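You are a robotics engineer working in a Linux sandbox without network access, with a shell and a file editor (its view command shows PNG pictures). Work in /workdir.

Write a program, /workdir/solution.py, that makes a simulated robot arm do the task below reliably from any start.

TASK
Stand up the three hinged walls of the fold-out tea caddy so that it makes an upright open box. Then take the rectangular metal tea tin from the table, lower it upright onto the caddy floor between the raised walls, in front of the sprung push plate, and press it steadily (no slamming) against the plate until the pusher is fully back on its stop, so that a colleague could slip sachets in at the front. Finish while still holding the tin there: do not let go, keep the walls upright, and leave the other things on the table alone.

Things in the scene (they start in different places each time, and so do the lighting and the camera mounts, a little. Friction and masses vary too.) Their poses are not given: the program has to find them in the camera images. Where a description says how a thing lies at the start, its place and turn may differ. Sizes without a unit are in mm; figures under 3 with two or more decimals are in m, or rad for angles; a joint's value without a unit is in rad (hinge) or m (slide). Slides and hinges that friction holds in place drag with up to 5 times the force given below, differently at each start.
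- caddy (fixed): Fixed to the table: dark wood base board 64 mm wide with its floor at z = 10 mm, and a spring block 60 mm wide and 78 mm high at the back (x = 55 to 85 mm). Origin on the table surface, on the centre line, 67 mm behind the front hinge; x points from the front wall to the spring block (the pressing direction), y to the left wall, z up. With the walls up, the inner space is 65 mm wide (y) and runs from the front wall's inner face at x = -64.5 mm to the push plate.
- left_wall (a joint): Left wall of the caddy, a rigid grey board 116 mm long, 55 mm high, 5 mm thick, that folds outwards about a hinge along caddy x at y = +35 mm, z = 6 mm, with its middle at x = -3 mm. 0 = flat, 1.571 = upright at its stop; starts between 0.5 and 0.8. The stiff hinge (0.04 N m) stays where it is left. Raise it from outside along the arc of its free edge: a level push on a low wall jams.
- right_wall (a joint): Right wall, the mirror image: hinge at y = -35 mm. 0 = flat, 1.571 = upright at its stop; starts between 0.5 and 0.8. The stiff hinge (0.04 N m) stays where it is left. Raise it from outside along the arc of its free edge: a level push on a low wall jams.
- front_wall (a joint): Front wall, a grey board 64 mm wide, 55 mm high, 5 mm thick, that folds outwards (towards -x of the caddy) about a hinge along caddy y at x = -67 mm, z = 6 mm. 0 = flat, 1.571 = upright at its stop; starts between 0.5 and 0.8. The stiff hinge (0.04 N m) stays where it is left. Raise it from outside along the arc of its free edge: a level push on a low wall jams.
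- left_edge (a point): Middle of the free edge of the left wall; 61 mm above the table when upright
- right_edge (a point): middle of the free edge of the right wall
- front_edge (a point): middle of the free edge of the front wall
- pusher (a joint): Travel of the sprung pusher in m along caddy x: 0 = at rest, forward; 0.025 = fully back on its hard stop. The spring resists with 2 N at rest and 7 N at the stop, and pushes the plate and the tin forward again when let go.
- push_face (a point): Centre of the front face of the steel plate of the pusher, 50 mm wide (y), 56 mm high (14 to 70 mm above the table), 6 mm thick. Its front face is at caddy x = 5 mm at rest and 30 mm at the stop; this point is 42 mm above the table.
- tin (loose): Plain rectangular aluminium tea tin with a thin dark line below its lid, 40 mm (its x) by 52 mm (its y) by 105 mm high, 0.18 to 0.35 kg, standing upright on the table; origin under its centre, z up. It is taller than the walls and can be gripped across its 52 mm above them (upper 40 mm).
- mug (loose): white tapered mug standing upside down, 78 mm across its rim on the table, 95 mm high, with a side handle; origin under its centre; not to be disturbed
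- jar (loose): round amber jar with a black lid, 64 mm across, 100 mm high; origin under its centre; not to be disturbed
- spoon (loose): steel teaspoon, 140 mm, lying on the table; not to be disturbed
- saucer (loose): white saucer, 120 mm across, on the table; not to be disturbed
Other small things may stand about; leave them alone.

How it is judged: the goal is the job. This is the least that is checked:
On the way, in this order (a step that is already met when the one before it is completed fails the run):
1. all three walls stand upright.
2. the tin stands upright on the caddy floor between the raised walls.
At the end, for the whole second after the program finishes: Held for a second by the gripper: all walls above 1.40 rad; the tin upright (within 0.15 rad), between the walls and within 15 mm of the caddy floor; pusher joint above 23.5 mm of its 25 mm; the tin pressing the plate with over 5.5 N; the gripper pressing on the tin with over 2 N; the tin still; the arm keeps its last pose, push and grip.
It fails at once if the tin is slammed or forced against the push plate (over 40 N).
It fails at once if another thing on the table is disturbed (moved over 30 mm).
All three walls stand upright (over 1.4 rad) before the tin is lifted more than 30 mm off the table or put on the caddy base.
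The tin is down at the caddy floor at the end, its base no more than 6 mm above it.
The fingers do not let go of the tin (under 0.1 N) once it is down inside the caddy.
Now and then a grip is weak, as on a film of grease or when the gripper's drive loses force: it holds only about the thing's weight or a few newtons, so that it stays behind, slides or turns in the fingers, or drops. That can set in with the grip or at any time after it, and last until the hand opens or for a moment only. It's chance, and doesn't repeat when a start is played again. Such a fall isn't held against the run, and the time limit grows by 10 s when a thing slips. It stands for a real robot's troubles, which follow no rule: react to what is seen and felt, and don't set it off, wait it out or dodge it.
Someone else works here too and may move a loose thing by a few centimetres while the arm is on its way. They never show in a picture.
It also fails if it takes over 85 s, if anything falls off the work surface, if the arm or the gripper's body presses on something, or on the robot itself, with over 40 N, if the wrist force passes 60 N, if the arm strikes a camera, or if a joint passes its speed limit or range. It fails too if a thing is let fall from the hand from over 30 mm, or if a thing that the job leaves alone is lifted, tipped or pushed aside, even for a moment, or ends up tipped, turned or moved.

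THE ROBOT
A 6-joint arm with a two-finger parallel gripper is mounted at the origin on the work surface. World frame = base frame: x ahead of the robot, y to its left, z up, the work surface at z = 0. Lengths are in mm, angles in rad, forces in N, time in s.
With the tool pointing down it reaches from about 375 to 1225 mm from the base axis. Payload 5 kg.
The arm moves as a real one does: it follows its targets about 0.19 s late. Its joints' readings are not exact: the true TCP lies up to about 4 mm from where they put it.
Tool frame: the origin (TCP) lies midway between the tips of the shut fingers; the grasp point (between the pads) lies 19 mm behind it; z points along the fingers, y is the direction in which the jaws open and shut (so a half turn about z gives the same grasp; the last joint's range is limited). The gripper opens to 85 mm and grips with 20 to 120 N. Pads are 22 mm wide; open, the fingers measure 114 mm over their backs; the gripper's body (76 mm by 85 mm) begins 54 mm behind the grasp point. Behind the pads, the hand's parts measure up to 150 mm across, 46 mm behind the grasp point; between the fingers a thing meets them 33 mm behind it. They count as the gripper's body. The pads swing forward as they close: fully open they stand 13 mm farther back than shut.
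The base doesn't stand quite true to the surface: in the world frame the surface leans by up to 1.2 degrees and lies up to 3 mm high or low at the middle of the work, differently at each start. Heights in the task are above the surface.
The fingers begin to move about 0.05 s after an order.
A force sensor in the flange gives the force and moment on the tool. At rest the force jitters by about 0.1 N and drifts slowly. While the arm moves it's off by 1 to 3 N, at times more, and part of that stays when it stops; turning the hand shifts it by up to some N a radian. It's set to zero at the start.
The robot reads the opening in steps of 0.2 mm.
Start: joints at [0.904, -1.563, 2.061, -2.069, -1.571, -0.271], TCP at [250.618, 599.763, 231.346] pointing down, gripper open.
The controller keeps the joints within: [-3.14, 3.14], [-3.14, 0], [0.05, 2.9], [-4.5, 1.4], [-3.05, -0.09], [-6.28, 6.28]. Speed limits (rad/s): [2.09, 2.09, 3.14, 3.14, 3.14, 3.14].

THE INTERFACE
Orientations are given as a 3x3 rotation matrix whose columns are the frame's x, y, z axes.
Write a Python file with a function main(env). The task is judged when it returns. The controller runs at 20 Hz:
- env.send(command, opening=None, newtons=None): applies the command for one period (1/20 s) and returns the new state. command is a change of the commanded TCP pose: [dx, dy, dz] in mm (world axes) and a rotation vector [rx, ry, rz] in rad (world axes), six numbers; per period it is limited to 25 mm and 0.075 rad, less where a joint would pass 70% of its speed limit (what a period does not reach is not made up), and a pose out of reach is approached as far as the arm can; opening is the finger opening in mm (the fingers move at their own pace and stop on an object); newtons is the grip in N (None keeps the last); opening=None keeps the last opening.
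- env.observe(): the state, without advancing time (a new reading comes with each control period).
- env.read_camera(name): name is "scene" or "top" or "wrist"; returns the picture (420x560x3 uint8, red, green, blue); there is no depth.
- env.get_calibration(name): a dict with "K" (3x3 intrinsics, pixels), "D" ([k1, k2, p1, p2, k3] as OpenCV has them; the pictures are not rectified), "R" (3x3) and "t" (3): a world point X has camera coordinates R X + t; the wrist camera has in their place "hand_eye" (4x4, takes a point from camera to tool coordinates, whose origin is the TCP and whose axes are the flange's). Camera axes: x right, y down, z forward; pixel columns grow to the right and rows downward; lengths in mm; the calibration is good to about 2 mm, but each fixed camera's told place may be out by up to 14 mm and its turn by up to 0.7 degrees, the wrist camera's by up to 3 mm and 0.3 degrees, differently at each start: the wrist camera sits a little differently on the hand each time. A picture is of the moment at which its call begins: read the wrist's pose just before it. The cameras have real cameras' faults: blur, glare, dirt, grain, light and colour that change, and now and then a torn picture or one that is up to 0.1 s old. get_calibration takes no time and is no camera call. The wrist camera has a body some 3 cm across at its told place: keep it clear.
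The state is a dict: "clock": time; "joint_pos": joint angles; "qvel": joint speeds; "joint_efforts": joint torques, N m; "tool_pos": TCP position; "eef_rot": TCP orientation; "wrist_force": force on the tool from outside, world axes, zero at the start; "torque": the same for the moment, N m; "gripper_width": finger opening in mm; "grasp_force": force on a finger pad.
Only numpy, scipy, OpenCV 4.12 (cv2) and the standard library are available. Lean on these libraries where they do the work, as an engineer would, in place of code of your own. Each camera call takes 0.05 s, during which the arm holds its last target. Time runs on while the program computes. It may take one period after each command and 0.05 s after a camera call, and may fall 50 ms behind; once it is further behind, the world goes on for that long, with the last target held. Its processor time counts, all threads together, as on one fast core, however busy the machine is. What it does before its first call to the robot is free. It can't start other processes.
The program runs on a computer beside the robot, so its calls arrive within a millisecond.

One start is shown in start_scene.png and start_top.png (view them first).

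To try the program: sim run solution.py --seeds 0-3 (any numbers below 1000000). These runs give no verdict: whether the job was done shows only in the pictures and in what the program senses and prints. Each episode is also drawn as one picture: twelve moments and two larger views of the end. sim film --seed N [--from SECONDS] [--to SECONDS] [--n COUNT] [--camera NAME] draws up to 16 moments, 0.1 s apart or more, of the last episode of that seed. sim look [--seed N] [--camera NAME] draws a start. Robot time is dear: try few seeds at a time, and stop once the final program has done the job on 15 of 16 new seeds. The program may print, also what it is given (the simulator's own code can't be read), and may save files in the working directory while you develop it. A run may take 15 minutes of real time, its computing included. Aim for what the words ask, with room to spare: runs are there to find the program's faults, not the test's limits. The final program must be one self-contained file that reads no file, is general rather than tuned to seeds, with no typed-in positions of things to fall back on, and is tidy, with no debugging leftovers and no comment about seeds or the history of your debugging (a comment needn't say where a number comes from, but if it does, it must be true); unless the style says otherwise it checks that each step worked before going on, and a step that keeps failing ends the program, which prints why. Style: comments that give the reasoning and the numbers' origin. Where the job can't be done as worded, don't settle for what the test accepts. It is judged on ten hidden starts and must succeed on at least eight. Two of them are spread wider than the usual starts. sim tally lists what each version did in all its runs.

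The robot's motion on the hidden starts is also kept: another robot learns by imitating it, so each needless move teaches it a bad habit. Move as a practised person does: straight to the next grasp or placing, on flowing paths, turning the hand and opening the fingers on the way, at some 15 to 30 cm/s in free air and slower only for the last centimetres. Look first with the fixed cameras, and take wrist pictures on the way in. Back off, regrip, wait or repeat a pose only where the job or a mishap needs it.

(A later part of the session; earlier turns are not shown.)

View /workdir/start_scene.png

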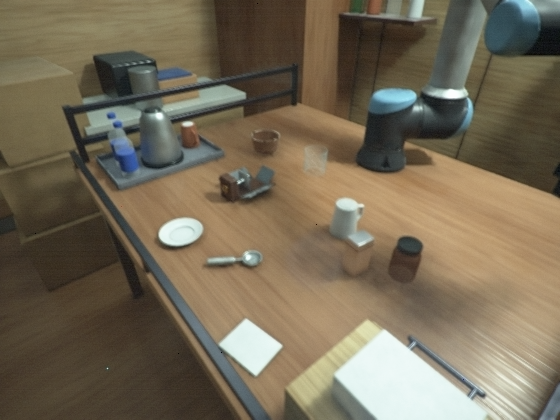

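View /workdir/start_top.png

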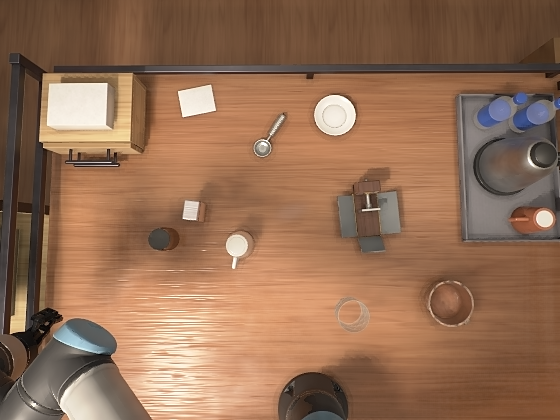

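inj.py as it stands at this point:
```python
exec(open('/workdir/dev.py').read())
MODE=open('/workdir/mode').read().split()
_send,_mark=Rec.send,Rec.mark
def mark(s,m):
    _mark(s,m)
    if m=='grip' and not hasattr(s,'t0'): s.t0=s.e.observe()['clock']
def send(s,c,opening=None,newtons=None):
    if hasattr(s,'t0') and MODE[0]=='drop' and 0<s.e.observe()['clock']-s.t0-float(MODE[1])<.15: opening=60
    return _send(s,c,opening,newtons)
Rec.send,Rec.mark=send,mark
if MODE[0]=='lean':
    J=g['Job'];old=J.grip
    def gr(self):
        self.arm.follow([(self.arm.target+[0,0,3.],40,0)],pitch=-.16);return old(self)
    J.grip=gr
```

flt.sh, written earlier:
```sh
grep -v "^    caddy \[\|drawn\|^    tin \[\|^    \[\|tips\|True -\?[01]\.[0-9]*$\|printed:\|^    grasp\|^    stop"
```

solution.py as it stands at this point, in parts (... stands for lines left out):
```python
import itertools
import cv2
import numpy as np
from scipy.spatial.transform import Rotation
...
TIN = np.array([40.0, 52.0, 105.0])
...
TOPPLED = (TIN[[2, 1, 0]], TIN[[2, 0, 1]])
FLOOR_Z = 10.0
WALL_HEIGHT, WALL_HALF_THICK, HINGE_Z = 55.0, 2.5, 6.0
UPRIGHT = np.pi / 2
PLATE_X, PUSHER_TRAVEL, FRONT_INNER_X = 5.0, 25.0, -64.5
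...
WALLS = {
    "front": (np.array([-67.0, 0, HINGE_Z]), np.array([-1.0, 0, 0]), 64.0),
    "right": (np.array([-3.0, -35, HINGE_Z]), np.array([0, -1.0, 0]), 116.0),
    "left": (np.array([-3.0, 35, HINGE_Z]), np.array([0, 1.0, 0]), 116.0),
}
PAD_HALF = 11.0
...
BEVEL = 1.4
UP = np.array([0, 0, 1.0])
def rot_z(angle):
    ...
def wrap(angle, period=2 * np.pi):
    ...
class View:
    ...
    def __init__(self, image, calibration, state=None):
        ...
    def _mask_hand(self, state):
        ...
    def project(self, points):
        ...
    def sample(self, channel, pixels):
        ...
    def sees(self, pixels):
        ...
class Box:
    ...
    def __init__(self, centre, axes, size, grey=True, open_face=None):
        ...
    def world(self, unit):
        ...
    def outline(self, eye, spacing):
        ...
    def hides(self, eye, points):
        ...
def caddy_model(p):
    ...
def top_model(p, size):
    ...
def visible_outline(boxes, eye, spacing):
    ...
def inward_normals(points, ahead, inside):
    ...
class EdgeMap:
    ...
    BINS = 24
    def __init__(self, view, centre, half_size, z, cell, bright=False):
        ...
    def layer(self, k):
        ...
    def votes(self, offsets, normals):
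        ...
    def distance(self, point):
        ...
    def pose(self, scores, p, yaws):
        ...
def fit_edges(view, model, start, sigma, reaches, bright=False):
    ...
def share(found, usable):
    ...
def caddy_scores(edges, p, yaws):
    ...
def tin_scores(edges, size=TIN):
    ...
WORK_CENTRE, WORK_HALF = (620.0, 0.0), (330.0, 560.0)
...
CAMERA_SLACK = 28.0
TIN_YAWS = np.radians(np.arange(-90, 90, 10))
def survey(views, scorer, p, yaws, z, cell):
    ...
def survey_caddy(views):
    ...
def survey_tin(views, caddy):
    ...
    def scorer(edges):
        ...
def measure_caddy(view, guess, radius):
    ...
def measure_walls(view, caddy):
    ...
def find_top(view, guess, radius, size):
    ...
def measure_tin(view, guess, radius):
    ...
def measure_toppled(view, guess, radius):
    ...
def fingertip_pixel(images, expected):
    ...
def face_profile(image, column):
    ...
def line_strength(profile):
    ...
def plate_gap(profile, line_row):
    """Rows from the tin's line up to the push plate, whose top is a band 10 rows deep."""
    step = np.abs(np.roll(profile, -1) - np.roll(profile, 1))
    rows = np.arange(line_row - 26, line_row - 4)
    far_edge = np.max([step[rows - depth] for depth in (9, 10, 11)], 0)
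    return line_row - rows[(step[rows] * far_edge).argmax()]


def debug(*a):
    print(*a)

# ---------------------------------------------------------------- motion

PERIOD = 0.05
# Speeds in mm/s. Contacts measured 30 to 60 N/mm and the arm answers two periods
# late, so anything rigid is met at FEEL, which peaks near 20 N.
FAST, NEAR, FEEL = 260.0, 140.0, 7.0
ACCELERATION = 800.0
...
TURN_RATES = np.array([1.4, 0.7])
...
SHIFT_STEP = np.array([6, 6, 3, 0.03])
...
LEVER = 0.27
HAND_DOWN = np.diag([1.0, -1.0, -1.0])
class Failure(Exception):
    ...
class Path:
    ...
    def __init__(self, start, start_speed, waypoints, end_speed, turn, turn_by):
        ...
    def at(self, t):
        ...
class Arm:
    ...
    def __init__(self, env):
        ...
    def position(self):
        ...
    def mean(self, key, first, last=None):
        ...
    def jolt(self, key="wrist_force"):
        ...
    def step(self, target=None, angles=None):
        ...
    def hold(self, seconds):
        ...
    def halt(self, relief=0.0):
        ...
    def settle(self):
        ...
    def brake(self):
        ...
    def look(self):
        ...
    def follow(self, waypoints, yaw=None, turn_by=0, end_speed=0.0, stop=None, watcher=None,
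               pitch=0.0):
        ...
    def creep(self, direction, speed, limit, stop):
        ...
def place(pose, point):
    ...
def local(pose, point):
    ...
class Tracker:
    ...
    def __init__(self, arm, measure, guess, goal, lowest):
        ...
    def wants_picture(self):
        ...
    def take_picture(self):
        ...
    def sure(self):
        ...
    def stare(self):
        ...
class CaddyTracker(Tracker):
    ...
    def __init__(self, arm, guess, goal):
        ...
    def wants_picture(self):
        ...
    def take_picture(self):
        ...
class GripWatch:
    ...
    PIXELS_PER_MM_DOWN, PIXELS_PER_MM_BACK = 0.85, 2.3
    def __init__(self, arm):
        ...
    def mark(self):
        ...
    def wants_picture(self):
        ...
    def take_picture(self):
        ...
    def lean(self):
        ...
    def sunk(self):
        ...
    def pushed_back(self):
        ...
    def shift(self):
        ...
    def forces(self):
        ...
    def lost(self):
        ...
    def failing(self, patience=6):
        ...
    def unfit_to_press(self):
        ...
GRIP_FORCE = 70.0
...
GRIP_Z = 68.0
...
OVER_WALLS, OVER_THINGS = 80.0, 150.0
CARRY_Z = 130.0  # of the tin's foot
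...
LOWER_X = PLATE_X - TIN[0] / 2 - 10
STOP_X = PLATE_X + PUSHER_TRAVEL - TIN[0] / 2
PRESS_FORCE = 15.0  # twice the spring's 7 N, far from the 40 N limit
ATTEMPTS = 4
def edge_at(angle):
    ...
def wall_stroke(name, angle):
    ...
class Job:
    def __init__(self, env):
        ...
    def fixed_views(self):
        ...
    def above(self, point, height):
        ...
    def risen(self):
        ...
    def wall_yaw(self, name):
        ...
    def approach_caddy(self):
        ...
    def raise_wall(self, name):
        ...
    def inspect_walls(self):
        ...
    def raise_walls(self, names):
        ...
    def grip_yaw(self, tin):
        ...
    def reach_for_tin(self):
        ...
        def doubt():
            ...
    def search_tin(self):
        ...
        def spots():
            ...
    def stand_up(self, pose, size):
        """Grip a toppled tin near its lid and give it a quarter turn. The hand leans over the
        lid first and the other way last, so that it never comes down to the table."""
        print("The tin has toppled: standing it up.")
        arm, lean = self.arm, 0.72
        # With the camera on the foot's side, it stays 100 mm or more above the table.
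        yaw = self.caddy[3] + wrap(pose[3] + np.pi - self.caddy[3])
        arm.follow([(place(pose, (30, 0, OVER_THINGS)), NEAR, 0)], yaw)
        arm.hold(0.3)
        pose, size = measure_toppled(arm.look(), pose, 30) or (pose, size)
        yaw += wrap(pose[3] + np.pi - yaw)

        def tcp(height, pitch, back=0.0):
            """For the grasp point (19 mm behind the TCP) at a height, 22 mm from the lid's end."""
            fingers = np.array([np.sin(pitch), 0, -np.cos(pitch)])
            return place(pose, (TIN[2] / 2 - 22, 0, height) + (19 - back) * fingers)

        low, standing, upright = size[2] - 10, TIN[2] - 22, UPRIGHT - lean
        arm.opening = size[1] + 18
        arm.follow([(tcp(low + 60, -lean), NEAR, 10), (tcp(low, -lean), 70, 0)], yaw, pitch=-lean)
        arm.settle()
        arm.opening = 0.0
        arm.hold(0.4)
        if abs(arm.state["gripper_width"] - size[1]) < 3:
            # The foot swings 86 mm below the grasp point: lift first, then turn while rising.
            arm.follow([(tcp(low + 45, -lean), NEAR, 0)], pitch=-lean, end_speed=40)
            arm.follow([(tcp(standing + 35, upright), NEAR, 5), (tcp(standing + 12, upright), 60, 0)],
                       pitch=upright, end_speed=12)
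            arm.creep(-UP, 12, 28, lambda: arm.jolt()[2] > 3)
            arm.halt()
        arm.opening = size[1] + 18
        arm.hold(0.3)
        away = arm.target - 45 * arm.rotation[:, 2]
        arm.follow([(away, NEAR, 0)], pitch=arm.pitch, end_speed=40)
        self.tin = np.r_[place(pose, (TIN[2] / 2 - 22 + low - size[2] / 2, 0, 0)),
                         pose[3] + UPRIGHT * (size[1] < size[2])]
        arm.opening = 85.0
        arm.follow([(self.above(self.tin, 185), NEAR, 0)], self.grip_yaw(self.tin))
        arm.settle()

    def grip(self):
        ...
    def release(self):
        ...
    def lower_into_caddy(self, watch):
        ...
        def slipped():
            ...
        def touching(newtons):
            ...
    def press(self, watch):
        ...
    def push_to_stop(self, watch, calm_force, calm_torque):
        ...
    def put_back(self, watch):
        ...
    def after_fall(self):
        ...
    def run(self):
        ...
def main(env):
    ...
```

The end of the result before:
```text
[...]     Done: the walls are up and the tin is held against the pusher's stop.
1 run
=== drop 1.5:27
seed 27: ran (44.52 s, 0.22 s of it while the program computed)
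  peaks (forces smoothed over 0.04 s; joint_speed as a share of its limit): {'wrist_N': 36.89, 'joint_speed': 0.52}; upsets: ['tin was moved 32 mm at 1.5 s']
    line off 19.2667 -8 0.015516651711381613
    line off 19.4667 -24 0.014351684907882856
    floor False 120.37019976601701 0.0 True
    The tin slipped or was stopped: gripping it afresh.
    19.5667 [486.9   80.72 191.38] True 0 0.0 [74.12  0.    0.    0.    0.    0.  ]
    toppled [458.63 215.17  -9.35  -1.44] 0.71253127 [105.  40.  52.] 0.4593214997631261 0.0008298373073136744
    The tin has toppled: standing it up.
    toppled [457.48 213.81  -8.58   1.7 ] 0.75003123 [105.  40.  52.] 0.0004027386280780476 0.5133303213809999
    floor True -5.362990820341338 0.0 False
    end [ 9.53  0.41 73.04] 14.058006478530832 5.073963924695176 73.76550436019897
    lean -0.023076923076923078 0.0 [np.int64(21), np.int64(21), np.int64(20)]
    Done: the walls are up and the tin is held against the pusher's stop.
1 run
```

```bash
cd /workdir; sim film --seed 27 --from 21 --to 37 --n 16 --camera scene; cp $(ls -t pics/part_* | head -1) pics/v.png
sed -i 's/end_speed=12)/end_speed=9)/; s/arm.creep(-UP, 12, 28/arm.creep(-UP, 9, 28/' mot.py; cat vis.py mot.py > solution.py
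for m in "drop 1.3:25" "drop 1.5:20" "drop 3.0:29"; do echo "=== $m"; echo ${m%:*} > mode; sim run inj.py --seeds ${m#*:} | sh flt.sh; done
```

View /workdir/pics/v.png

```text
picture: /workdir/pics/part_1_27.png
=== drop 1.3:25
seed 25: ran (45.36 s, 0.21 s of it while the program computed)
  peaks (forces smoothed over 0.04 s; joint_speed as a share of its limit): {'wrist_N': 17.21, 'joint_speed': 0.53}
    line off 18.7583 -26 0.005082658262589135
    line off 18.9583 16 0.005010913839521791
    floor False 120.0384897158866 0.0 True
    The tin slipped or was stopped: gripping it afresh.
    19.0583 [505.23 125.41 196.83] True 0 0.0 [0.   0.   0.89 0.   0.   0.  ]
    toppled [576.31 128.35  -1.85  -1.08] 0.76065624 [105.  52.  40.] 0.0005579319467781119 0.3602233648811559
    The tin has toppled: standing it up.
    toppled [574.7  129.31  -7.17  -1.08] 0.7581563 [105.  52.  40.] 0.0010023053861063502 0.5928817781139566
    floor True -7.568439347297996 0.0 False
    end [10.96  0.23 69.83] 14.160175079232918 4.852908716463597 73.2823634147644
    lean -0.023076923076923078 0.0 [np.int64(21), np.int64(21), np.int64(21)]
    Done: the walls are up and the tin is held against the pusher's stop.
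1 run
=== drop 1.5:20
seed 20: stopped at 24.89 s: the arm or the gripper's body pressed on something with over 40 N (gripper body on caddy_c1) (24.89 s, 0.2 s of it while the program computed)
  peaks (forces smoothed over 0.04 s; joint_speed as a share of its limit): {'wrist_N': 40.38, 'joint_speed': 0.43}; upsets: ['tin was moved 26 mm at 2.3 s']
    line off 18.65 -5 0.18548915457737358
    line off 18.85 3 0.03149766279173605
    floor False 122.14363817170816 5.882352941176471 True
    The tin slipped or was stopped: gripping it afresh.
    18.95 [605.92 -18.75 200.01] True 1 5.882352941176471 [74.62  0.    0.    0.    0.    0.  ]
    toppled [682.73  41.51  -3.64  -0.73] 0.7915 [105.  40.  52.] 0.00047409093951955583 0.5890590625935603
    The tin has toppled: standing it up.
    toppled [679.9   42.46  -5.16  -0.73] 0.80346876 [105.  40.  52.] 0.0006789854278990148 0.7140028907652951
1 run
=== drop 3.0:29
seed 29: ran (24.97 s, 0.17 s of it while the program computed)
  peaks (forces smoothed over 0.04 s; joint_speed as a share of its limit): {'wrist_N': 16.45, 'joint_speed': 0.47}
    floor True 2.702222080354389 0.0 False
    line off 19.9167 -8 0.700499184569356
    end [ 9.88  0.08 81.27] 14.057060512639811 5.416610161475456 74.60708498954773
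    lean 0.023076923076923078 0.0 [np.int64(19), np.int64(18), np.int64(18)]
    Done: the walls are up and the tin is held against the pusher's stop.
1 run
```

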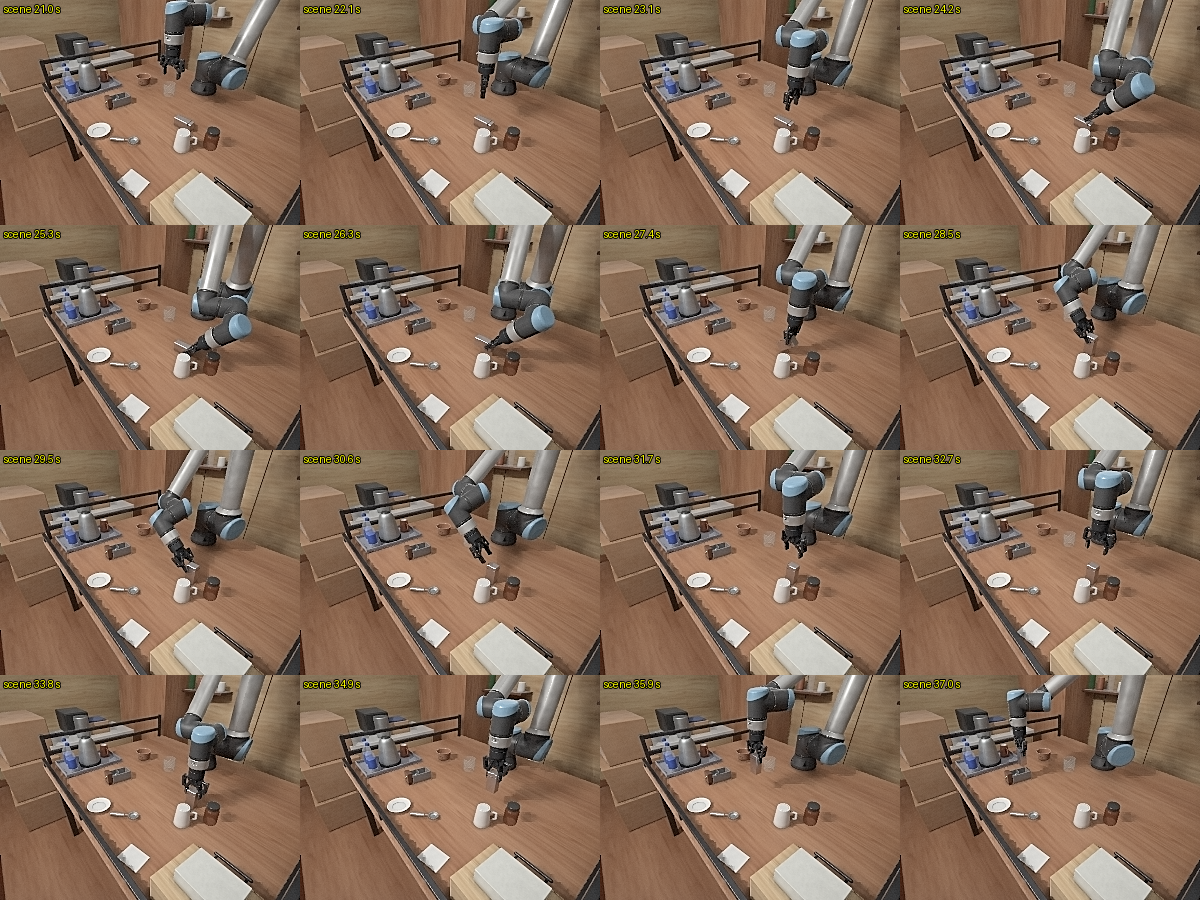

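```bash
cd /workdir; python3 - <<'E'
s=open('mot.py').read()
a='''        print("The tin has toppled: standing it up.")
'''
s=s.replace(a,'''        # The leaning hand is lower than the caddy until some 60 mm beyond the lid.
        if np.hypot(*local(self.caddy, place(pose, (TIN[2] / 2 + 30, 0, 0)))[:2]) < 135:
            raise Failure("the tin has toppled too close to the caddy to be stood up")
'''+a)
open('mot.py','w').write(s)
E
cat > build.py <<'E'
import re
s=open('vis.py').read()+open('mot.py').read()
s=s.replace("def debug(*a):\n    print(*a)\n\n","")
s=''.join(l for l in s.splitlines(True) if not re.match(r"\s*(debug\(|self\.env\.mark\()",l))
s='''"""Stand up the caddy's three walls, then hold the tin against the pusher's stop.

1. The fixed cameras find the caddy and the tin roughly (2 cm or so).
2. Wrist pictures taken on the way in place each of them to a millimetre or two.
3. The shut fingers raise the right, left and front wall along their arcs and feel each stop.
4. The tin is gripped at its top, stood on the caddy floor and pressed home with 15 N.
While the tin is held, the wrist camera and the pad force watch for slip.

Lengths are in mm, angles in rad, forces in N. A pose is x, y, z, yaw.
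"""
'''+s
open('solution.py','w').write(s)
E
python3 build.py; cat solution.py | head -470; awk 'length>105' solution.py | wc -l
```

```bash
cd /workdir; sed -n '/^class Tracker/,$p' solution.py | head -330
```

```text
"""Stand up the caddy's three walls, then hold the tin against the pusher's stop.

1. The fixed cameras find the caddy and the tin roughly (2 cm or so).
2. Wrist pictures taken on the way in place each of them to a millimetre or two.
3. The shut fingers raise the right, left and front wall along their arcs and feel each stop.
4. The tin is gripped at its top, stood on the caddy floor and pressed home with 15 N.
While the tin is held, the wrist camera and the pad force watch for slip.

Lengths are in mm, angles in rad, forces in N. A pose is x, y, z, yaw.
"""
import itertools

import cv2
import numpy as np
from scipy.spatial.transform import Rotation

cv2.setNumThreads(1)

# ---- Geometry from the task description (mm, rad) ----
TIN = np.array([40.0, 52.0, 105.0])
# A toppled tin, on its broad or its narrow side: length, width, height.
TOPPLED = (TIN[[2, 1, 0]], TIN[[2, 0, 1]])
FLOOR_Z = 10.0
WALL_HEIGHT, WALL_HALF_THICK, HINGE_Z = 55.0, 2.5, 6.0
UPRIGHT = np.pi / 2
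PLATE_X, PUSHER_TRAVEL, FRONT_INNER_X = 5.0, 25.0, -64.5
# Per wall: middle of the hinge, outward direction, length along the hinge.
WALLS = {
    "front": (np.array([-67.0, 0, HINGE_Z]), np.array([-1.0, 0, 0]), 64.0),
    "right": (np.array([-3.0, -35, HINGE_Z]), np.array([0, -1.0, 0]), 116.0),
    "left": (np.array([-3.0, 35, HINGE_Z]), np.array([0, 1.0, 0]), 116.0),
}
PAD_HALF = 11.0
# Rounded edges make the tin's top look this much smaller (set against touch-down heights).
BEVEL = 1.4
UP = np.array([0, 0, 1.0])


def rot_z(angle):
    c, s = np.cos(angle), np.sin(angle)
    return np.array([[c, -s, 0], [s, c, 0], [0, 0, 1.0]])


def wrap(angle, period=2 * np.pi):
    return (angle + period / 2) % period - period / 2


# ---------------------------------------------------------------- vision

class View:
    """A picture with the pose of the camera that took it."""

    def __init__(self, image, calibration, state=None):
        self.image, self.state = image, state
        self.K, self.D = np.asarray(calibration["K"]), np.asarray(calibration["D"])
        self.free = np.ones(image.shape[:2], np.uint8)
        if state is None:
            self.R, self.t = np.asarray(calibration["R"]), np.asarray(calibration["t"])
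            self.eye = -self.R.T @ self.t
        else:
            hand_eye = np.asarray(calibration["hand_eye"])
            self.R = (state["eef_rot"] @ hand_eye[:3, :3]).T
            self.eye = state["tool_pos"] + state["eef_rot"] @ hand_eye[:3, 3]
            self.t = -self.R @ self.eye
            self._mask_hand(state)
        # The fiercest highlights overflow to black or pure blue: paint them white again.
        image = image.astype(np.float32)
        red, blue = image[..., 0], image[..., 2]
        among_white = cv2.blur((red > 245).astype(np.float32), (31, 31)) > 0.35
        image[((red < 12) | (blue > red + 30)) & among_white & (self.free > 0)] = 255
        # Logarithms make an edge equally strong in light and shade; the added
        # 25 grey levels keep the grain of dark parts from being blown up.
        red, _, blue = cv2.split(cv2.GaussianBlur(image, (0, 0), 0.7))
        # Walls and lid are greyer (less red, more blue) than the wood under
        # any lighting, whereas shadows and wood grain barely change the hue.
        self.grey = np.log((blue + 25) / (red + 25))
        # Brightness is taken in blue, which saturates last on wood, and stretched near
        # white for overexposed pictures. Closing removes the thin line below the lid.
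        blue = cv2.morphologyEx(blue, cv2.MORPH_CLOSE, np.ones((3, 3)))
        self.light = np.log(blue + 25) - 0.12 * np.log(257 - blue)

    def _mask_hand(self, state):
        """Blank the hand. Its outline, in pixels from the pads' near corners, was
        read off wrist pictures and widened by 8 px for the camera's mounting."""
        rows, columns = self.free.shape
        half = state["gripper_width"] / 2
        back = -13 * (half / 42.5) ** 2  # the pads swing back as they open
        corners = np.array([(PAD_HALF, y, back) for y in (-half, 0, half)])
        left, (middle, _), right = self.project(state["tool_pos"] + corners @ state["eef_rot"].T)
        for side, (u, v) in ((-1, left), (1, right)):
            outline = [(u - side * 8, v - 8), (u + side * 26, v - 8), (u + side * 42, v + 5),
                       (u + side * 48, v + 30), (u + side * 90, v + 34),
                       (middle + side * columns / 2, v + 115), (middle + side * columns, rows),
                       (middle, rows), (middle, v + 88), ((middle + u) / 2, v + 88),
                       (u - side * 12, v + 50)]
            cv2.fillPoly(self.free, [np.array(outline, np.int32)], 0)

    def project(self, points):
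        """Pixels of world points (any leading shape)."""
        cam = points @ self.R.T + self.t
        depth = np.maximum(cam[..., 2], 1.0)
        x, y = cam[..., 0] / depth, cam[..., 1] / depth
        k1, k2, p1, p2, k3 = self.D
        r2 = np.minimum(x * x + y * y, 4.0)  # far outside the picture the polynomial is void
        gain = 1 + r2 * (k1 + r2 * (k2 + r2 * k3))
        u = x * gain + 2 * p1 * x * y + p2 * (r2 + 2 * x * x)
        v = y * gain + 2 * p2 * x * y + p1 * (r2 + 2 * y * y)
        return np.stack([self.K[0, 0] * u + self.K[0, 2], self.K[1, 1] * v + self.K[1, 2]], -1)

    def sample(self, channel, pixels):
        return cv2.remap(channel, pixels.astype(np.float32), None, cv2.INTER_LINEAR,
                         borderMode=cv2.BORDER_REPLICATE)

    def sees(self, pixels):
        return cv2.remap(self.free, pixels.astype(np.float32), None, cv2.INTER_NEAREST) > 0


class Box:
    """A cuboid of a model; `grey` says whether it is greyer than the table."""

    def __init__(self, centre, axes, size, grey=True, open_face=None):
        self.centre, self.axes, self.half = np.asarray(centre, float), axes, np.array(size) / 2
        self.grey = grey
        self.open_face = open_face  # (axis, sign) of a face whose edges are not used

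    def world(self, unit):
        return self.centre + (unit * self.half) @ self.axes.T

    def outline(self, eye, spacing):
        """Silhouette samples in unit coordinates, and the edge axis of each."""
        local = (eye - self.centre) @ self.axes
        points, along = [], []
        for k in range(3):
            i, j = (k + 1) % 3, (k + 2) % 3
            count = int(2 * self.half[k] / spacing)
            for si, sj in itertools.product((-1, 1), repeat=2):
                silhouette = (si * local[i] > self.half[i]) != (sj * local[j] > self.half[j])
                if silhouette and self.open_face not in ((i, si), (j, sj)):
                    unit = np.zeros((count, 3))
                    unit[:, i], unit[:, j] = si, sj
                    unit[:, k] = (2 * np.arange(count) + 1 - count) / (count + 0.5)
                    points.append(unit)
                    along += [k] * count
        return np.vstack(points), np.array(along, int)

    def hides(self, eye, points):
        """Slab test: does the box lie between the eye and each point?"""
        start = (eye - self.centre) @ self.axes
        ray = (points - eye) @ self.axes + 1e-9
        a, b = (-self.half - start) / ray, (self.half - start) / ray
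        enter, leave = np.minimum(a, b).max(1), np.maximum(a, b).min(1)
        return (enter < leave) & (enter < 1)


def caddy_model(p):
    """p = x, y, z, yaw and the angles of the front, right and left wall."""
    turn = rot_z(p[3])
    boxes = []
    for (hinge, out, length), angle in zip(WALLS.values(), p[4:]):
        rise = out * np.cos(angle) + UP * np.sin(angle)
        normal = UP * np.cos(angle) - out * np.sin(angle)
        axes = np.column_stack([(-out[1], out[0], 0), rise, normal])
        boxes.append(Box(p[:3] + turn @ (hinge + rise * WALL_HEIGHT / 2), turn @ axes,
                         (length, WALL_HEIGHT, 2 * WALL_HALF_THICK), open_face=(1, -1)))
    # The steel plate mirrors the wood, except on top; the block is wood itself.
    boxes.append(Box(p[:3] + turn @ (PLATE_X + 3, 0, 69.9), turn, (6, 50, 0.2)))
    boxes.append(Box(p[:3] + turn @ (70, 0, 44), turn, (30, 60, 68), False, (2, -1)))
    return boxes


def top_model(p, size):
    """p = x, y, z (under the tin's middle) and yaw. The sides mirror the table: only the top shows."""
    return [Box(p[:3] + size[2] * UP, rot_z(p[3]), (*(size[:2] - BEVEL), 0.02))]


def visible_outline(boxes, eye, spacing):
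    """Unhidden silhouette samples: per box the unit coordinates, and for all the
    world points, the edge directions and the centre of the box they belong to."""
    units, points, tangents, centres = [], [], [], []
    for box in boxes:
        unit, along = box.outline(eye, spacing)
        world = box.world(unit)
        keep = np.ones(len(unit), bool)
        for other in boxes:
            if other is not box:
                keep &= ~other.hides(eye, world)
        units.append(unit[keep])
        points.append(world[keep])
        tangents.append(box.axes.T[along[keep]])
        centres.append(np.tile(box.centre, (keep.sum(), 1)))
    return units, np.vstack(points), np.vstack(tangents), np.vstack(centres)


def inward_normals(points, ahead, inside):
    """Unit normals (2-D) of edges running from `points` to `ahead`, facing `inside`."""
    tangent = ahead - points
    tangent /= np.linalg.norm(tangent, axis=1, keepdims=True) + 1e-9
    normal = tangent[:, ::-1] * (1, -1)
    return normal * np.where(((inside - points) * normal).sum(1) < 0, -1, 1)[:, None]


class EdgeMap:
    """A picture laid flat on a level plane, as evidence for edges of each direction."""

    BINS = 24

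    def __init__(self, view, centre, half_size, z, cell, bright=False):
        self.view, self.z, self.cell = view, z, cell
        self.centre = np.asarray(centre[:2], float)
        self.xs, self.ys = (c + cell * np.arange(-(h // cell), h // cell + 1)
                            for c, h in zip(self.centre, half_size))
        grid = np.stack(np.broadcast_arrays(self.xs[:, None], self.ys, z), -1)
        pixels = view.project(grid)
        flat = cv2.GaussianBlur(view.sample(view.light if bright else view.grey, pixels), (0, 0), 0.7)
        gx, gy = cv2.Sobel(flat, -1, 0, 1), cv2.Sobel(flat, -1, 1, 0)
        size, self.direction = cv2.cartToPolar(gx, gy)
        seen = cv2.erode(view.sees(pixels).astype(np.uint8), None)
        size *= seen
        # An edge counts against the contrast around it, so glare doesn't hide it.
        level = 2 * cv2.blur(np.sqrt(size), (int(90 / cell),) * 2) ** 2 + 0.02
        self.weight = size ** 2 / (size ** 2 + level ** 2)
        self.pad = int(130 / cell)
        self.layers = {}

    def layer(self, k):
        if k not in self.layers:
            agree = np.maximum(np.cos(self.direction - np.float32(2 * np.pi * k / self.BINS)), 0)
            for _ in range(3):
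                agree *= agree  # cos^8: half the vote is lost at 24 degrees
            self.layers[k] = np.pad((100 * agree * self.weight).astype(np.int16), self.pad)
        return self.layers[k]

    def votes(self, offsets, normals):
        """Share (0..1) of an outline that is found, for each place of its origin."""
        total = np.zeros(self.weight.shape, np.int16)
        cells = np.rint(offsets / self.cell).astype(int) + self.pad
        bins = np.rint(np.arctan2(normals[:, 1], normals[:, 0]) * self.BINS / (2 * np.pi))
        for (i, j), k in zip(cells, bins.astype(int) % self.BINS):
            total += self.layer(k)[i:i + total.shape[0], j:j + total.shape[1]]
        return total.astype(np.float32) / (100 * len(cells))

    def distance(self, point):
        return np.hypot(self.xs[:, None] - point[0], self.ys - point[1])

    def pose(self, scores, p, yaws):
        """The best of a (yaw, x, y) stack of scores, as model parameters, and its score."""
        k, i, j = np.unravel_index(scores.argmax(), scores.shape)
        return np.r_[self.xs[i], self.ys[j], p[2], yaws[k], p[4:]], scores[k, i, j]


def fit_edges(view, model, start, sigma, reaches, bright=False):
    """Pull a model's outline onto the picture's edges (robust Gauss-Newton).

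    `reaches` is the search range in pixels for each round. Returns the
    parameters and, per box, the share of its outline that lies on an edge."""
    p = np.array(start, float)
    for reach in reaches:
        boxes = model(p)
        units, points, tangents, centres = visible_outline(boxes, view.eye, 4.0)
        owner = np.repeat(np.arange(len(boxes)), [len(u) for u in units])
        pixels = view.project(points)
        normal = inward_normals(pixels, view.project(points + tangents), view.project(centres))
        steps = np.arange(-reach - 2, reach + 2.1, 0.5)
        line = pixels[:, None] + steps[:, None] * normal[:, None]
        usable = view.sees(line).all(1)
        if usable.sum() < 12:
            return p, None
        slopes = []
        for channel in (view.grey, view.light):
            # Averaging along the edge beats down the grain.
            profile = sum(view.sample(channel, line + s * normal[:, None, ::-1] * (1, -1))
                          for s in (-2, 0, 2)) / 3
            slopes.append(profile[:, 4:] - profile[:, :-4])
        steps = steps[2:-2]
        is_grey = np.array([b.grey for b in boxes])[owner][:, None]
        hue = np.where(is_grey, np.maximum(slopes[0], 0), np.abs(slopes[0]))
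        strength = hue + 0.25 * np.minimum(np.abs(slopes[1]), 0.1 + 2 * hue)
        if bright:
            strength += 0.5 * np.maximum(slopes[1], 0)
        best = (strength * np.exp(-0.5 * (steps / (reach + 1)) ** 2))[:, 1:-1].argmax(1) + 1
        before, peak, after = (strength[np.arange(len(best)), best + d] for d in (-1, 0, 1))
        bend = np.minimum(before - 2 * peak + after, -1e-6)
        shift = steps[best] + 0.5 * np.clip(0.5 * (before - after) / bend, -1, 1)
        level = 0.3 * np.percentile(peak[usable], 70) + 0.01
        trust = usable * peak ** 2 / (peak ** 2 + level ** 2)

        jacobian = np.empty((len(points), len(p)))
        for k, nudge in enumerate(1e-3 * np.eye(len(p))):
            moved = np.vstack([b.world(u) for b, u in zip(model(p + nudge), units)])
            jacobian[:, k] = ((view.project(moved) - pixels) * normal).sum(1) / 1e-3
        step = np.zeros(len(p))
        for scale in np.geomspace(reach, max(0.7, reach / 4), 5):
            # Neighbouring samples share their errors: each counts as 2 px uncertain.
            weight = trust / (1 + ((shift - jacobian @ step) / scale) ** 2) ** 2 / 2.0 ** 2
            step = np.linalg.solve((jacobian.T * weight) @ jacobian + np.diag(sigma ** -2.0),
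                                   jacobian.T @ (weight * shift) + (start - p) / sigma ** 2)
        p += step
    found = trust * (np.abs(shift - jacobian @ step) < 1.5)
    return p, [(unit, found[owner == k], usable[owner == k]) for k, unit in enumerate(units)]


def share(found, usable):
    """Part of an outline that lies on an edge; what is mostly out of sight gets little credit."""
    return found.sum() / max(usable.sum(), 0.6 * len(usable), 1)


def caddy_scores(edges, p, yaws):
    """Votes for the caddy's grey parts, drawn as they would look in the map's middle."""
    eye, scores = edges.view.eye, []
    for yaw in yaws:
        boxes = [b for b in caddy_model(np.r_[edges.centre, p[2], yaw, p[4:]]) if b.grey]
        _, points, tangents, centres = visible_outline(boxes, eye, 9.0)
        points, ahead, inside = (
            (eye + (q - eye) * (edges.z - eye[2]) / (q[:, 2:] - eye[2]))[:, :2] - edges.centre
            for q in (points, points + tangents, centres))
        scores.append(edges.votes(points, inward_normals(points, ahead, inside)))
    return np.array(scores)


def tin_scores(edges, size=TIN):
    """Votes for the tin's top face. Its weakest side counts extra, so that corners of
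    larger things lose, and what a round top (mug, jar) explains is taken off."""
    scores = []
    for yaw in TIN_YAWS:
        axes, sides = rot_z(yaw)[:2, :2].T, []
        for k, sign in itertools.product((0, 1), (-1, 1)):
            along = np.linspace(-0.4, 0.4, 8)[:, None] * size[1 - k] * axes[1 - k]
            sides.append(edges.votes(along + sign * size[k] / 2 * axes[k],
                                     np.tile(-sign * axes[k], (8, 1))))
        scores.append((np.mean(sides, 0) + np.min(sides, 0)) / 2)
    angle = np.linspace(0, 2 * np.pi, 32, endpoint=False)
    ring = np.column_stack([np.cos(angle), np.sin(angle)])
    discs = np.max([edges.votes(r * ring, -ring) for r in (27, 30, 33, 36)], 0)
    return np.array(scores) - 0.4 * cv2.dilate(discs, np.ones((2 * int(8 / edges.cell) + 1,) * 2))


# The table in front of the arm, as far as a hand pointing down works on it.
WORK_CENTRE, WORK_HALF = (620.0, 0.0), (330.0, 560.0)
# Each fixed camera may be out by 14 mm and 0.7 degrees (some 14 mm at the table).
CAMERA_SLACK = 28.0
TIN_YAWS = np.radians(np.arange(-90, 90, 10))


def survey(views, scorer, p, yaws, z, cell):
    """Best pose over the whole table from the top and the scene camera, and its score."""
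    maps = [EdgeMap(v, WORK_CENTRE, WORK_HALF, z, cell) for v in views]
    top, scene = (scorer(m) for m in maps)
    window = np.ones((2 * int(CAMERA_SLACK / cell) + 1,) * 2)
    near_top, near_scene = (np.array([cv2.dilate(s, window) for s in stack]) for stack in (top, scene))
    # One camera places the thing and the other backs it up from nearby. The top
    # camera is the better judge: the scene camera leads only where glare blinds it.
    options = [maps[0].pose(top + near_scene, p, yaws), maps[0].pose(0.9 * scene + 0.9 * near_top, p, yaws)]
    return max(options, key=lambda option: option[1])


def survey_caddy(views):
    p, yaws = np.r_[0, 0, 0, 0, [0.65] * 3], np.radians(np.arange(-180, 180, 8))
    return survey(views, lambda edges: caddy_scores(edges, p, yaws), p, yaws, 30.0, 5.0)


def survey_tin(views, caddy):
    """The standing tin, or None. It scored 0.5 to 0.8, anything else at most 0.25."""
    def scorer(edges):
        # The caddy's front wall is a grey rectangle too.
        return tin_scores(edges) * (edges.distance(caddy) > 120)

    p, score = survey(views, scorer, np.r_[0, 0, caddy[2], 0], TIN_YAWS, caddy[2] + TIN[2], 3.0)
    return p if score > 0.33 else None


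def measure_caddy(view, guess, radius):
    """The caddy in a wrist picture, looked for within `radius` of a guess, or None."""
    edges = EdgeMap(view, guess, (radius + 125,) * 2, guess[2] + 30, 3.0)
    yaws = guess[3] + np.radians(np.arange(-12, 13, 4))
    scores = caddy_scores(edges, guess, yaws)
    scores[:, edges.distance(guess) > radius] = -1
    start, _ = edges.pose(scores, guess, yaws)
    sigma = np.array([30, 30, 6, 0.3, 0.2, 0.2, 0.2])
    p, outlines = fit_edges(view, caddy_model, start, sigma, (9, 5, 3, 2))
    if outlines is None:
        return None
    quality = np.mean([share(found, usable) for _, found, usable in outlines[:3]])
    return p if quality > 0.38 else None


def measure_walls(view, caddy):
    """The three walls' angles, at whatever they stand, on a caddy whose place is known."""
    angles, best = np.array(caddy[4:]), np.zeros(3)
    sigma = np.array([1, 1, 1, 0.01, 0.1, 0.1, 0.1])
    for angle in np.linspace(0.3, UPRIGHT, 9):
        p, outlines = fit_edges(view, caddy_model, np.r_[caddy[:4], [angle] * 3], sigma, (7, 3, 2))
        for k, (unit, found, usable) in enumerate((outlines or [])[:3]):
            if share(found, usable) > best[k]:
                angles[k], best[k] = p[4 + k], share(found, usable)
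    return angles


def find_top(view, guess, radius, size):
    """A tin of `size` (as it stands or lies) within `radius` of a guess: pose and score."""
    # Veiling glare can turn the wood as grey as the tin; the tin is then the brighter.
    maps = [EdgeMap(view, guess, (radius + 0.7 * max(size[:2]),) * 2, guess[2] + size[2], 2.5, bright)
            for bright in (False, True)]
    start, score = max((m.pose(tin_scores(m, size), guess, TIN_YAWS) for m in maps),
                       key=lambda option: option[1])
    p, outlines = fit_edges(view, lambda q: top_model(q, size), start,
                            np.array([30, 30, 6, 0.3]), (6, 3, 2), bright=True)
    if outlines is None:
        return p, 0.0
    unit, found, usable = outlines[0]
    sides = [share(found[unit[:, k] == s], usable[unit[:, k] == s]) for k in (0, 1) for s in (-1, 1)]
    p[3] = guess[3] + wrap(p[3] - guess[3], np.pi)
    return p, score if np.mean(sides) > 0.4 else 0.0


def measure_tin(view, guess, radius):
    """The standing tin in a wrist picture, or None. It scored 0.25 (overexposed)
    to 0.7, and other things at most 0.15."""
    p, score = find_top(view, guess, radius, TIN)
    return p if score > 0.2 else None


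def measure_toppled(view, guess, radius):
    """A toppled tin's pose, with x towards its lid, and its size; or None."""
    p, score, size = max(((*find_top(view, guess, radius, size), size) for size in TOPPLED),
                         key=lambda option: option[1])
    # The dark line crosses the upper face some 18 mm from the lid.
    along, across = np.meshgrid(np.arange(-45, 45.1, 0.75), np.arange(-12, 13, 2), indexing="ij")
    face = p[:3] + np.stack([along, across, 0 * along + size[2]], -1) @ rot_z(p[3]).T
    strength = line_strength(np.log(view.sample(view.image, view.project(face)).mean((1, 2)) + 25))
    behind, ahead = (strength[np.abs(along[:, 0] - end) < 7].max() for end in (-34, 34))
    if score < 0.35 or max(behind, ahead) < 0.02:
        return None
    p[3] += np.pi * (behind > ahead)
    return p, size


def fingertip_pixel(images, expected):
    """Where the shut fingertips show, near the pixel `expected`, and the match's quality."""
    zoom, reach, origin = 3, 14, np.array([42, 8])
    # Shoulders, pad sides and the slot between the pads, in pixels from the
    # middle of the tips, traced from a wrist picture.
    shapes = [(0.0, [(-24, 9.5), (23.7, 9.5), (28.7, 13.8), (34, 32), (-30.5, 32), (-28.3, 13.8)]),
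              (0.75, [(-13.7, 0), (13.2, 0), (19.8, 30), (-14.3, 30)]),
              (0.0, [(-2.8, 0), (2.8, 0), (7.3, 32), (0.3, 32)])]
    drawing = np.ones((40 * zoom, 84 * zoom), np.float32)
    for shade, outline in shapes:
        cv2.fillPoly(drawing, [np.rint((origin + outline) * zoom * 16).astype(np.int32)], shade, shift=4)
    u, v = corner = np.rint(expected).astype(int) - origin - reach
    # The median over a moving hand's pictures wipes out what lies behind the fingers.
    crop = np.median([im[v:v + 40 + 2 * reach, u:u + 84 + 2 * reach, :2].mean(2) for im in images], 0)
    patch = cv2.resize(np.log(crop + 25).astype(np.float32), None, fx=zoom, fy=zoom)
    drawing, patch = (cv2.GaussianBlur(a, (0, 0), 2) - cv2.GaussianBlur(a, (0, 0), 9)
                      for a in (drawing, patch))
    _, quality, _, where = cv2.minMaxLoc(cv2.matchTemplate(patch, drawing, cv2.TM_CCOEFF_NORMED))
    return corner + origin + (np.array(where) + 0.5) / zoom - 0.5, quality


def face_profile(image, column):
    """Brightness down the middle of the held tin, row by row."""
    return np.log(image[:, column - 40:column + 41, 1:].mean((1, 2)) + 25)


def line_strength(profile):
    """How much darker each row is than both its neighbours three rows off."""
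    return np.minimum(np.roll(profile, 3), np.roll(profile, -3)) - profile


def plate_gap(profile, line_row):
    """Rows from the tin's line up to the push plate, whose top is a band 10 rows deep."""
    step = np.abs(np.roll(profile, -1) - np.roll(profile, 1))
3
```

```text
class Tracker:
    """Refines a thing's pose from wrist pictures taken on the way to a point of it."""

    def __init__(self, arm, measure, guess, goal, lowest):
        self.arm, self.measure, self.goal, self.lowest = arm, measure, goal, lowest
        self.guess = self.pose = guess
        self.seen, self.fresh = [], False
        self.shift = np.zeros(4)

    def wants_picture(self):
        offset = local(self.pose, self.arm.position)
        return np.hypot(*(offset - self.goal)[:2]) < 75 and offset[2] > self.lowest

    def take_picture(self):
        # 70 mm covers the fixed cameras' error and a thing moved by a few centimetres.
        p = self.measure(self.arm.look(), self.pose, 70)
        self.fresh = p is not None
        if self.fresh:
            self.seen.append(p)
            # The latest picture is the nearest and sharpest. If it disagrees with the one
            # before, it is stale or shows a moved thing: it is followed, but not yet relied on.
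            self.pose = p
            self.shift = np.r_[place(self.pose, self.goal) - place(self.guess, self.goal),
                               self.pose[3] - self.guess[3]]

    def sure(self):
        """The last picture showed the thing, and where the one before it did."""
        if not self.fresh or len(self.seen) < 2:
            return False
        gap = np.abs(self.seen[-1] - self.seen[-2])
        return gap[:2].max() < 4.5 and gap[2] < 9 and gap[3] < 0.07

    def stare(self):
        """With the arm at rest, look until two pictures agree."""
        self.arm.hold(0.25)
        self.seen = []
        for _ in range(5):
            self.take_picture()
            if self.sure():
                return True
        return False


class CaddyTracker(Tracker):
    """Also corrects the wrist camera's place on the hand, early on the way: told
    place and fingertips differ by up to 4 mm, enough to jam a wall."""

    def __init__(self, arm, guess, goal):
        super().__init__(arm, measure_caddy, guess, goal, lowest=0)
        self.tip_images = []

    def wants_picture(self):
        if len(self.tip_images) < 3:
            return self.arm.state["gripper_width"] < 0.5
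        return super().wants_picture()

    def take_picture(self):
        if len(self.tip_images) == 3:
            return super().take_picture()
        view = self.arm.look()
        self.tip_images.append(view.image)
        if len(self.tip_images) == 3:
            tip = view.state["tool_pos"] + view.state["eef_rot"] @ (PAD_HALF, 0, 0)
            expected = view.project(tip)
            pixel, quality = fingertip_pixel(self.tip_images, expected)
            if quality > 0.45:
                error = (pixel - expected) / np.diag(view.K)[:2] * (view.R @ tip + view.t)[2]
                hand_eye = np.array(self.arm.wrist["hand_eye"])
                hand_eye[:3, 3] -= hand_eye[:3, :2] @ error
                self.arm.wrist["hand_eye"] = hand_eye


class GripWatch:
    """Watches the held tin. The dark line below its lid is fixed in the wrist picture
    while the grip holds; it moves up the picture when the tin slides down, and down
    the picture when the tin is pushed back."""

    # From the camera's geometry: the line is 44 mm to its side and 123 mm ahead.
    PIXELS_PER_MM_DOWN, PIXELS_PER_MM_BACK = 0.85, 2.3

    def __init__(self, arm):
        self.arm, self.since, self.on_floor = arm, len(arm.history), False
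        view = arm.look()
        # The line lies some 20 mm behind the fingertips, on the tin's near face.
        u, v = view.project(view.state["tool_pos"] + view.state["eef_rot"] @ (TIN[0] / 2, 0, -20))
        self.column, first = round(u), round(v) - 15
        strength = line_strength(face_profile(view.image, self.column))
        self.row = first + strength[first:first + 30].argmax()
        self.mark()

    def mark(self):
        """Count slip from here on."""
        self.first_row, self.moves, self.gaps = self.row, 0, []

    def wants_picture(self):
        return True

    def take_picture(self):
        profile = face_profile(self.arm.env.read_camera("wrist"), self.column)
        strength, row = line_strength(profile), self.row
        # Glare can fade the line to a fifth, but it stays the darkest streak nearby.
        if strength[row - 1:row + 2].max() < max(0.35 * strength[row - 12:row + 25].max(), 0.015):
            # On the floor the tin cannot sink, and the plate's edge must not pass for the line.
            first = row - (8 if self.on_floor else 30)
            row = first + strength[first:row + 25].argmax()
            if strength[row] > 0.06:
                self.row, self.moves = row, self.moves + 1
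        self.gaps.append(plate_gap(profile, self.row))

    def lean(self):
        """Forward lean of a tin that bears on the plate: its turn in the hand plus the hand's.
        Unturned tins showed a gap of 18 to 22 rows, which a radian closes by about 65."""
        return (19.5 - np.median(self.gaps[-3:])) / 65 + self.arm.pitch

    def sunk(self):
        return max(self.first_row - self.row, 0) / self.PIXELS_PER_MM_DOWN

    def pushed_back(self):
        return max(self.row - self.first_row, 0) / self.PIXELS_PER_MM_BACK

    @property
    def shift(self):
        """A tin that hangs lower is carried higher."""
        return np.array([0, 0, self.sunk(), 0])

    def forces(self):
        return np.array([s["grasp_force"] for s in self.arm.history[self.since - 1:]])

    def lost(self):
        return self.arm.state["gripper_width"] < TIN[1] - 6

    def failing(self, patience=6):
        """The tin is gone or keeps moving, or the drive has been weak for `patience` periods."""
        return self.lost() or self.moves > 3 or self.forces()[-patience:].max() < GRIP_FORCE / 2

    def unfit_to_press(self):
        """The tin has slid in the air, other than a little way down during a dip of the drive's
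        force. The pads may then be greasy, and in the caddy the tin must not be let go."""
        moved = abs(self.row - self.first_row) > 2
        return moved and (not 0 < self.sunk() < 12 or self.forces().min() > 0.85 * GRIP_FORCE)


# ---------------------------------------------------------------- the job

GRIP_FORCE = 70.0
# TCP above the tin's foot: the pads cover the top 32 mm, clear of the walls and the plate.
GRIP_Z = 68.0
# Passing heights above the table: over the caddy's walls (61), and over the tin, jar and mug (105).
OVER_WALLS, OVER_THINGS = 80.0, 150.0
CARRY_Z = 130.0  # of the tin's foot
# The tin's middle on the way down: 10 mm from the plate and 19.5 mm from the front wall.
LOWER_X = PLATE_X - TIN[0] / 2 - 10
STOP_X = PLATE_X + PUSHER_TRAVEL - TIN[0] / 2
PRESS_FORCE = 15.0  # twice the spring's 7 N, far from the 40 N limit
ATTEMPTS = 4


def edge_at(angle):
    """Reach and height, from the hinge, of the outer corner of a wall's free edge."""
    return np.array([WALL_HEIGHT * np.cos(angle) + WALL_HALF_THICK * np.sin(angle),
                     WALL_HEIGHT * np.sin(angle) - WALL_HALF_THICK * np.cos(angle)])


def wall_stroke(name, angle):
    """TCP points (caddy frame) that take a wall from `angle` to just short of upright.

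    The flat, narrow side of the shut fingers bears on the free edge, 8 mm or more above
    the tips. The pads' friction is about 1, so below 0.8 rad a path flatter than the
    edge's arc jams, while on a steeper one friction helps to lift. The arc is therefore
    moved 3.5 mm inwards, which keeps it the steeper one despite errors of that size."""
    hinge, out, _ = WALLS[name]
    # Side walls are pushed on their front half, away from the spring block.
    base = hinge if name == "front" else np.r_[-25, hinge[1:]]
    start, end = edge_at(angle)[0] + 5, WALL_HALF_THICK + 2.5
    arc = [edge_at(a) - (3.5, 8) for a in np.arange(0.5, 1.45, 0.1)]
    arc = [q for q in arc if end + 2 < q[0] < start - 2] + [(end, WALL_HEIGHT - 8)]
    slope = 1 / np.tan(max(0.5, angle - 0.1))
    # The tips stay 9 mm off the table.
    arc.insert(0, (start, max(arc[0][1] - slope * (start - arc[0][0]), 9 - HINGE_Z)))
    return [base + out * (reach + PAD_HALF) + UP * height for reach, height in arc]


class Job:
    def __init__(self, env):
        self.env, self.arm = env, Arm(env)
        self.start = self.arm.target
        for _ in range(ATTEMPTS):
            views = self.fixed_views()
            self.caddy, score = survey_caddy(views)
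            if score > 0.48:  # the caddy scored 0.55 under the worst glare, mostly over 0.8
                break
        else:
            raise Failure("the fixed cameras do not show the caddy")
        self.tin = survey_tin(views, self.caddy)

    def fixed_views(self):
        return [View(np.mean([self.env.read_camera(name) for _ in range(2)], 0),
                     self.env.get_calibration(name)) for name in ("top", "scene")]

    def above(self, point, height):
        return np.r_[point[:2], self.caddy[2] + height]

    def risen(self):
        """The hand's place, raised if need be to pass over the things on the table."""
        return self.above(self.arm.target, max(OVER_THINGS, self.arm.target[2] - self.caddy[2]))

    # ---- walls

    def wall_yaw(self, name):
        return self.caddy[3] + (0 if name == "front" else UPRIGHT)

    def approach_caddy(self):
        """Come down outside the right wall, where the wrist camera sees the whole caddy."""
        arm, goal = self.arm, (-25, -98, 70)
        arm.opening, arm.newtons = 0.0, GRIP_FORCE
        tracker = CaddyTracker(arm, self.caddy, goal)
        point = place(self.caddy, goal)
        arm.follow([(self.above(point, 185), FAST, 60), (point, 100, 0)],
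                   self.wall_yaw("right"), end_speed=70, watcher=tracker)
        if not tracker.sure():
            arm.follow([(arm.target + 25 * UP, NEAR, 0)])
            if not tracker.stare():
                raise Failure("the wrist camera does not show the caddy clearly")
        self.caddy = np.mean(tracker.seen[-2:], 0)

    def raise_wall(self, name):
        """One stroke; True if the wall was felt on its stop."""
        arm, caddy = self.arm, self.caddy
        hinge, out, _ = WALLS[name]
        inward = -rot_z(caddy[3]) @ out
        # The measured angle is good to about 0.1 rad: assume the wall a little lower.
        angle = np.clip(caddy[4 + list(WALLS).index(name)] - 0.06, 0.45, 1.2)
        entry, *stroke = (place(caddy, p) for p in wall_stroke(name, angle))

        route = [(entry, NEAR, 0)]
        if np.hypot(*(arm.target - entry)[:2]) > 30:
            # Straight back from the last wall, and over the caddy.
            away = local(caddy, arm.target)
            away = arm.target + rot_z(caddy[3]) @ (away * (1, 1, 0)) * 10 / np.hypot(*away[:2])
            route = [(self.above(away, OVER_WALLS), NEAR, 20),
                     (self.above(entry, OVER_WALLS), FAST, 25)] + route
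        else:
            route.insert(0, (self.above(entry, 58), NEAR, 8))
        if not arm.follow(route, self.wall_yaw(name), len(route) - 2, stop=lambda: arm.jolt()[2] > 8):
            arm.halt(5 * UP)
            return False

        # The hinge drags with 4 N at most; 15 N means that the wall is jammed.
        calm = arm.mean("wrist_force", 4)
        if not arm.follow([(p, 60 if k < 3 else 90, 3) for k, p in enumerate(stroke)], end_speed=FEEL,
                          stop=lambda: np.linalg.norm(arm.state["wrist_force"] - calm) > 15):
            arm.halt(-4 * inward)
            return False

        felt = arm.creep(inward, FEEL, 10, lambda: np.cross(UP, inward) @ arm.jolt("torque") > 2.5 * LEVER)
        error = (local(caddy, arm.position) - hinge) @ out - WALL_HALF_THICK - PAD_HALF
        arm.halt(-2 * inward)
        # 5 mm at the fingers is 0.1 rad of the wall.
        if not felt or abs(error) > 5:
            return False
        # The stop places the caddy better than the camera; the side walls share their say.
        caddy[:3] -= inward * error * (0.5 if name == "left" else 1)
        caddy[4 + list(WALLS).index(name)] = UPRIGHT
        return True

    def inspect_walls(self):
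        """After a mishap: measure the walls' angles from above."""
        arm, caddy = self.arm, self.caddy
        point = place(caddy, (-95, 0, OVER_THINGS))
        arm.follow([(self.risen(), NEAR, 30), (point, FAST, 0)], caddy[3], 1)
        arm.hold(0.3)
        caddy[4:] = measure_walls(arm.look(), caddy)

    def raise_walls(self, names):
        for name in names:
            for _ in range(ATTEMPTS):
                if self.raise_wall(name):
                    break
                print(f"The {name} wall did not reach its stop: looking again.")
                self.inspect_walls()
            else:
                raise Failure(f"the {name} wall will not stand up")

    # ---- tin

    def grip_yaw(self, tin):
        """Of the two equal grasps, the one that needs the smaller turn to the caddy."""
        return self.caddy[3] + wrap(tin[3] - self.caddy[3], np.pi)

    def reach_for_tin(self):
        """Bring the open fingers around the tin, following it on the way; False if it is not seen."""
        arm = self.arm
        tin = np.r_[self.tin[:3], self.grip_yaw(self.tin)]
        tracker = Tracker(arm, measure_tin, tin, (0, 0, 0), lowest=TIN[2] + 12)

        def doubt():
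            height = local(tracker.pose, arm.target)
            if arm.position[2] > self.caddy[2] + OVER_WALLS - 5:
                # Wide open for the view, then only 7 mm a side, to spare the neighbours.
                arm.opening = 85.0 if height[2] > TIN[2] + 10 or not tracker.sure() else TIN[1] + 14
            descending = np.hypot(*height[:2]) < 75 and height[2] < TIN[2] + 12 and arm.target[2] < arm.position[2]
            return descending and not (tracker.sure() and np.hypot(*height[:2]) < 4)

        route = [(place(tin, (0, 0, TIN[2] + 45)), FAST, 10), (place(tin, (0, 0, GRIP_Z)), 100, 0)]
        if np.hypot(*(arm.target - tin[:3])[:2]) > 60:
            route = [(self.risen(), FAST, 50), (place(tin, (-10, 0, 195)), FAST, 45)] + route
        if not arm.follow(route, tin[3], max(len(route) - 3, 0), stop=doubt, watcher=tracker):
            arm.opening = 85.0
            arm.follow([(np.r_[arm.target[:2], tracker.pose[2] + TIN[2] + 25], NEAR, 0)])
            if not tracker.stare():
                return False
            arm.opening = TIN[1] + 14
            arm.follow([(place(tracker.pose, (0, 0, TIN[2] + 12)), NEAR, 10),
                        (place(tracker.pose, (0, 0, GRIP_Z)), 100, 0)], tracker.pose[3])
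        self.tin = tracker.pose
        return True

    def search_tin(self):
        """The tin is not where it was thought to be: look around from higher up."""
        arm = self.arm
        arm.opening = 85.0

        def spots():
            if self.tin is not None:
                yield self.tin
            yield survey_tin(self.fixed_views(), self.caddy)
            # The way the hand came in is known to be clear, and overlooks the table.
            for part in (0.3, 0.6):
                yield (1 - part) * self.caddy[:3] + part * self.start
```

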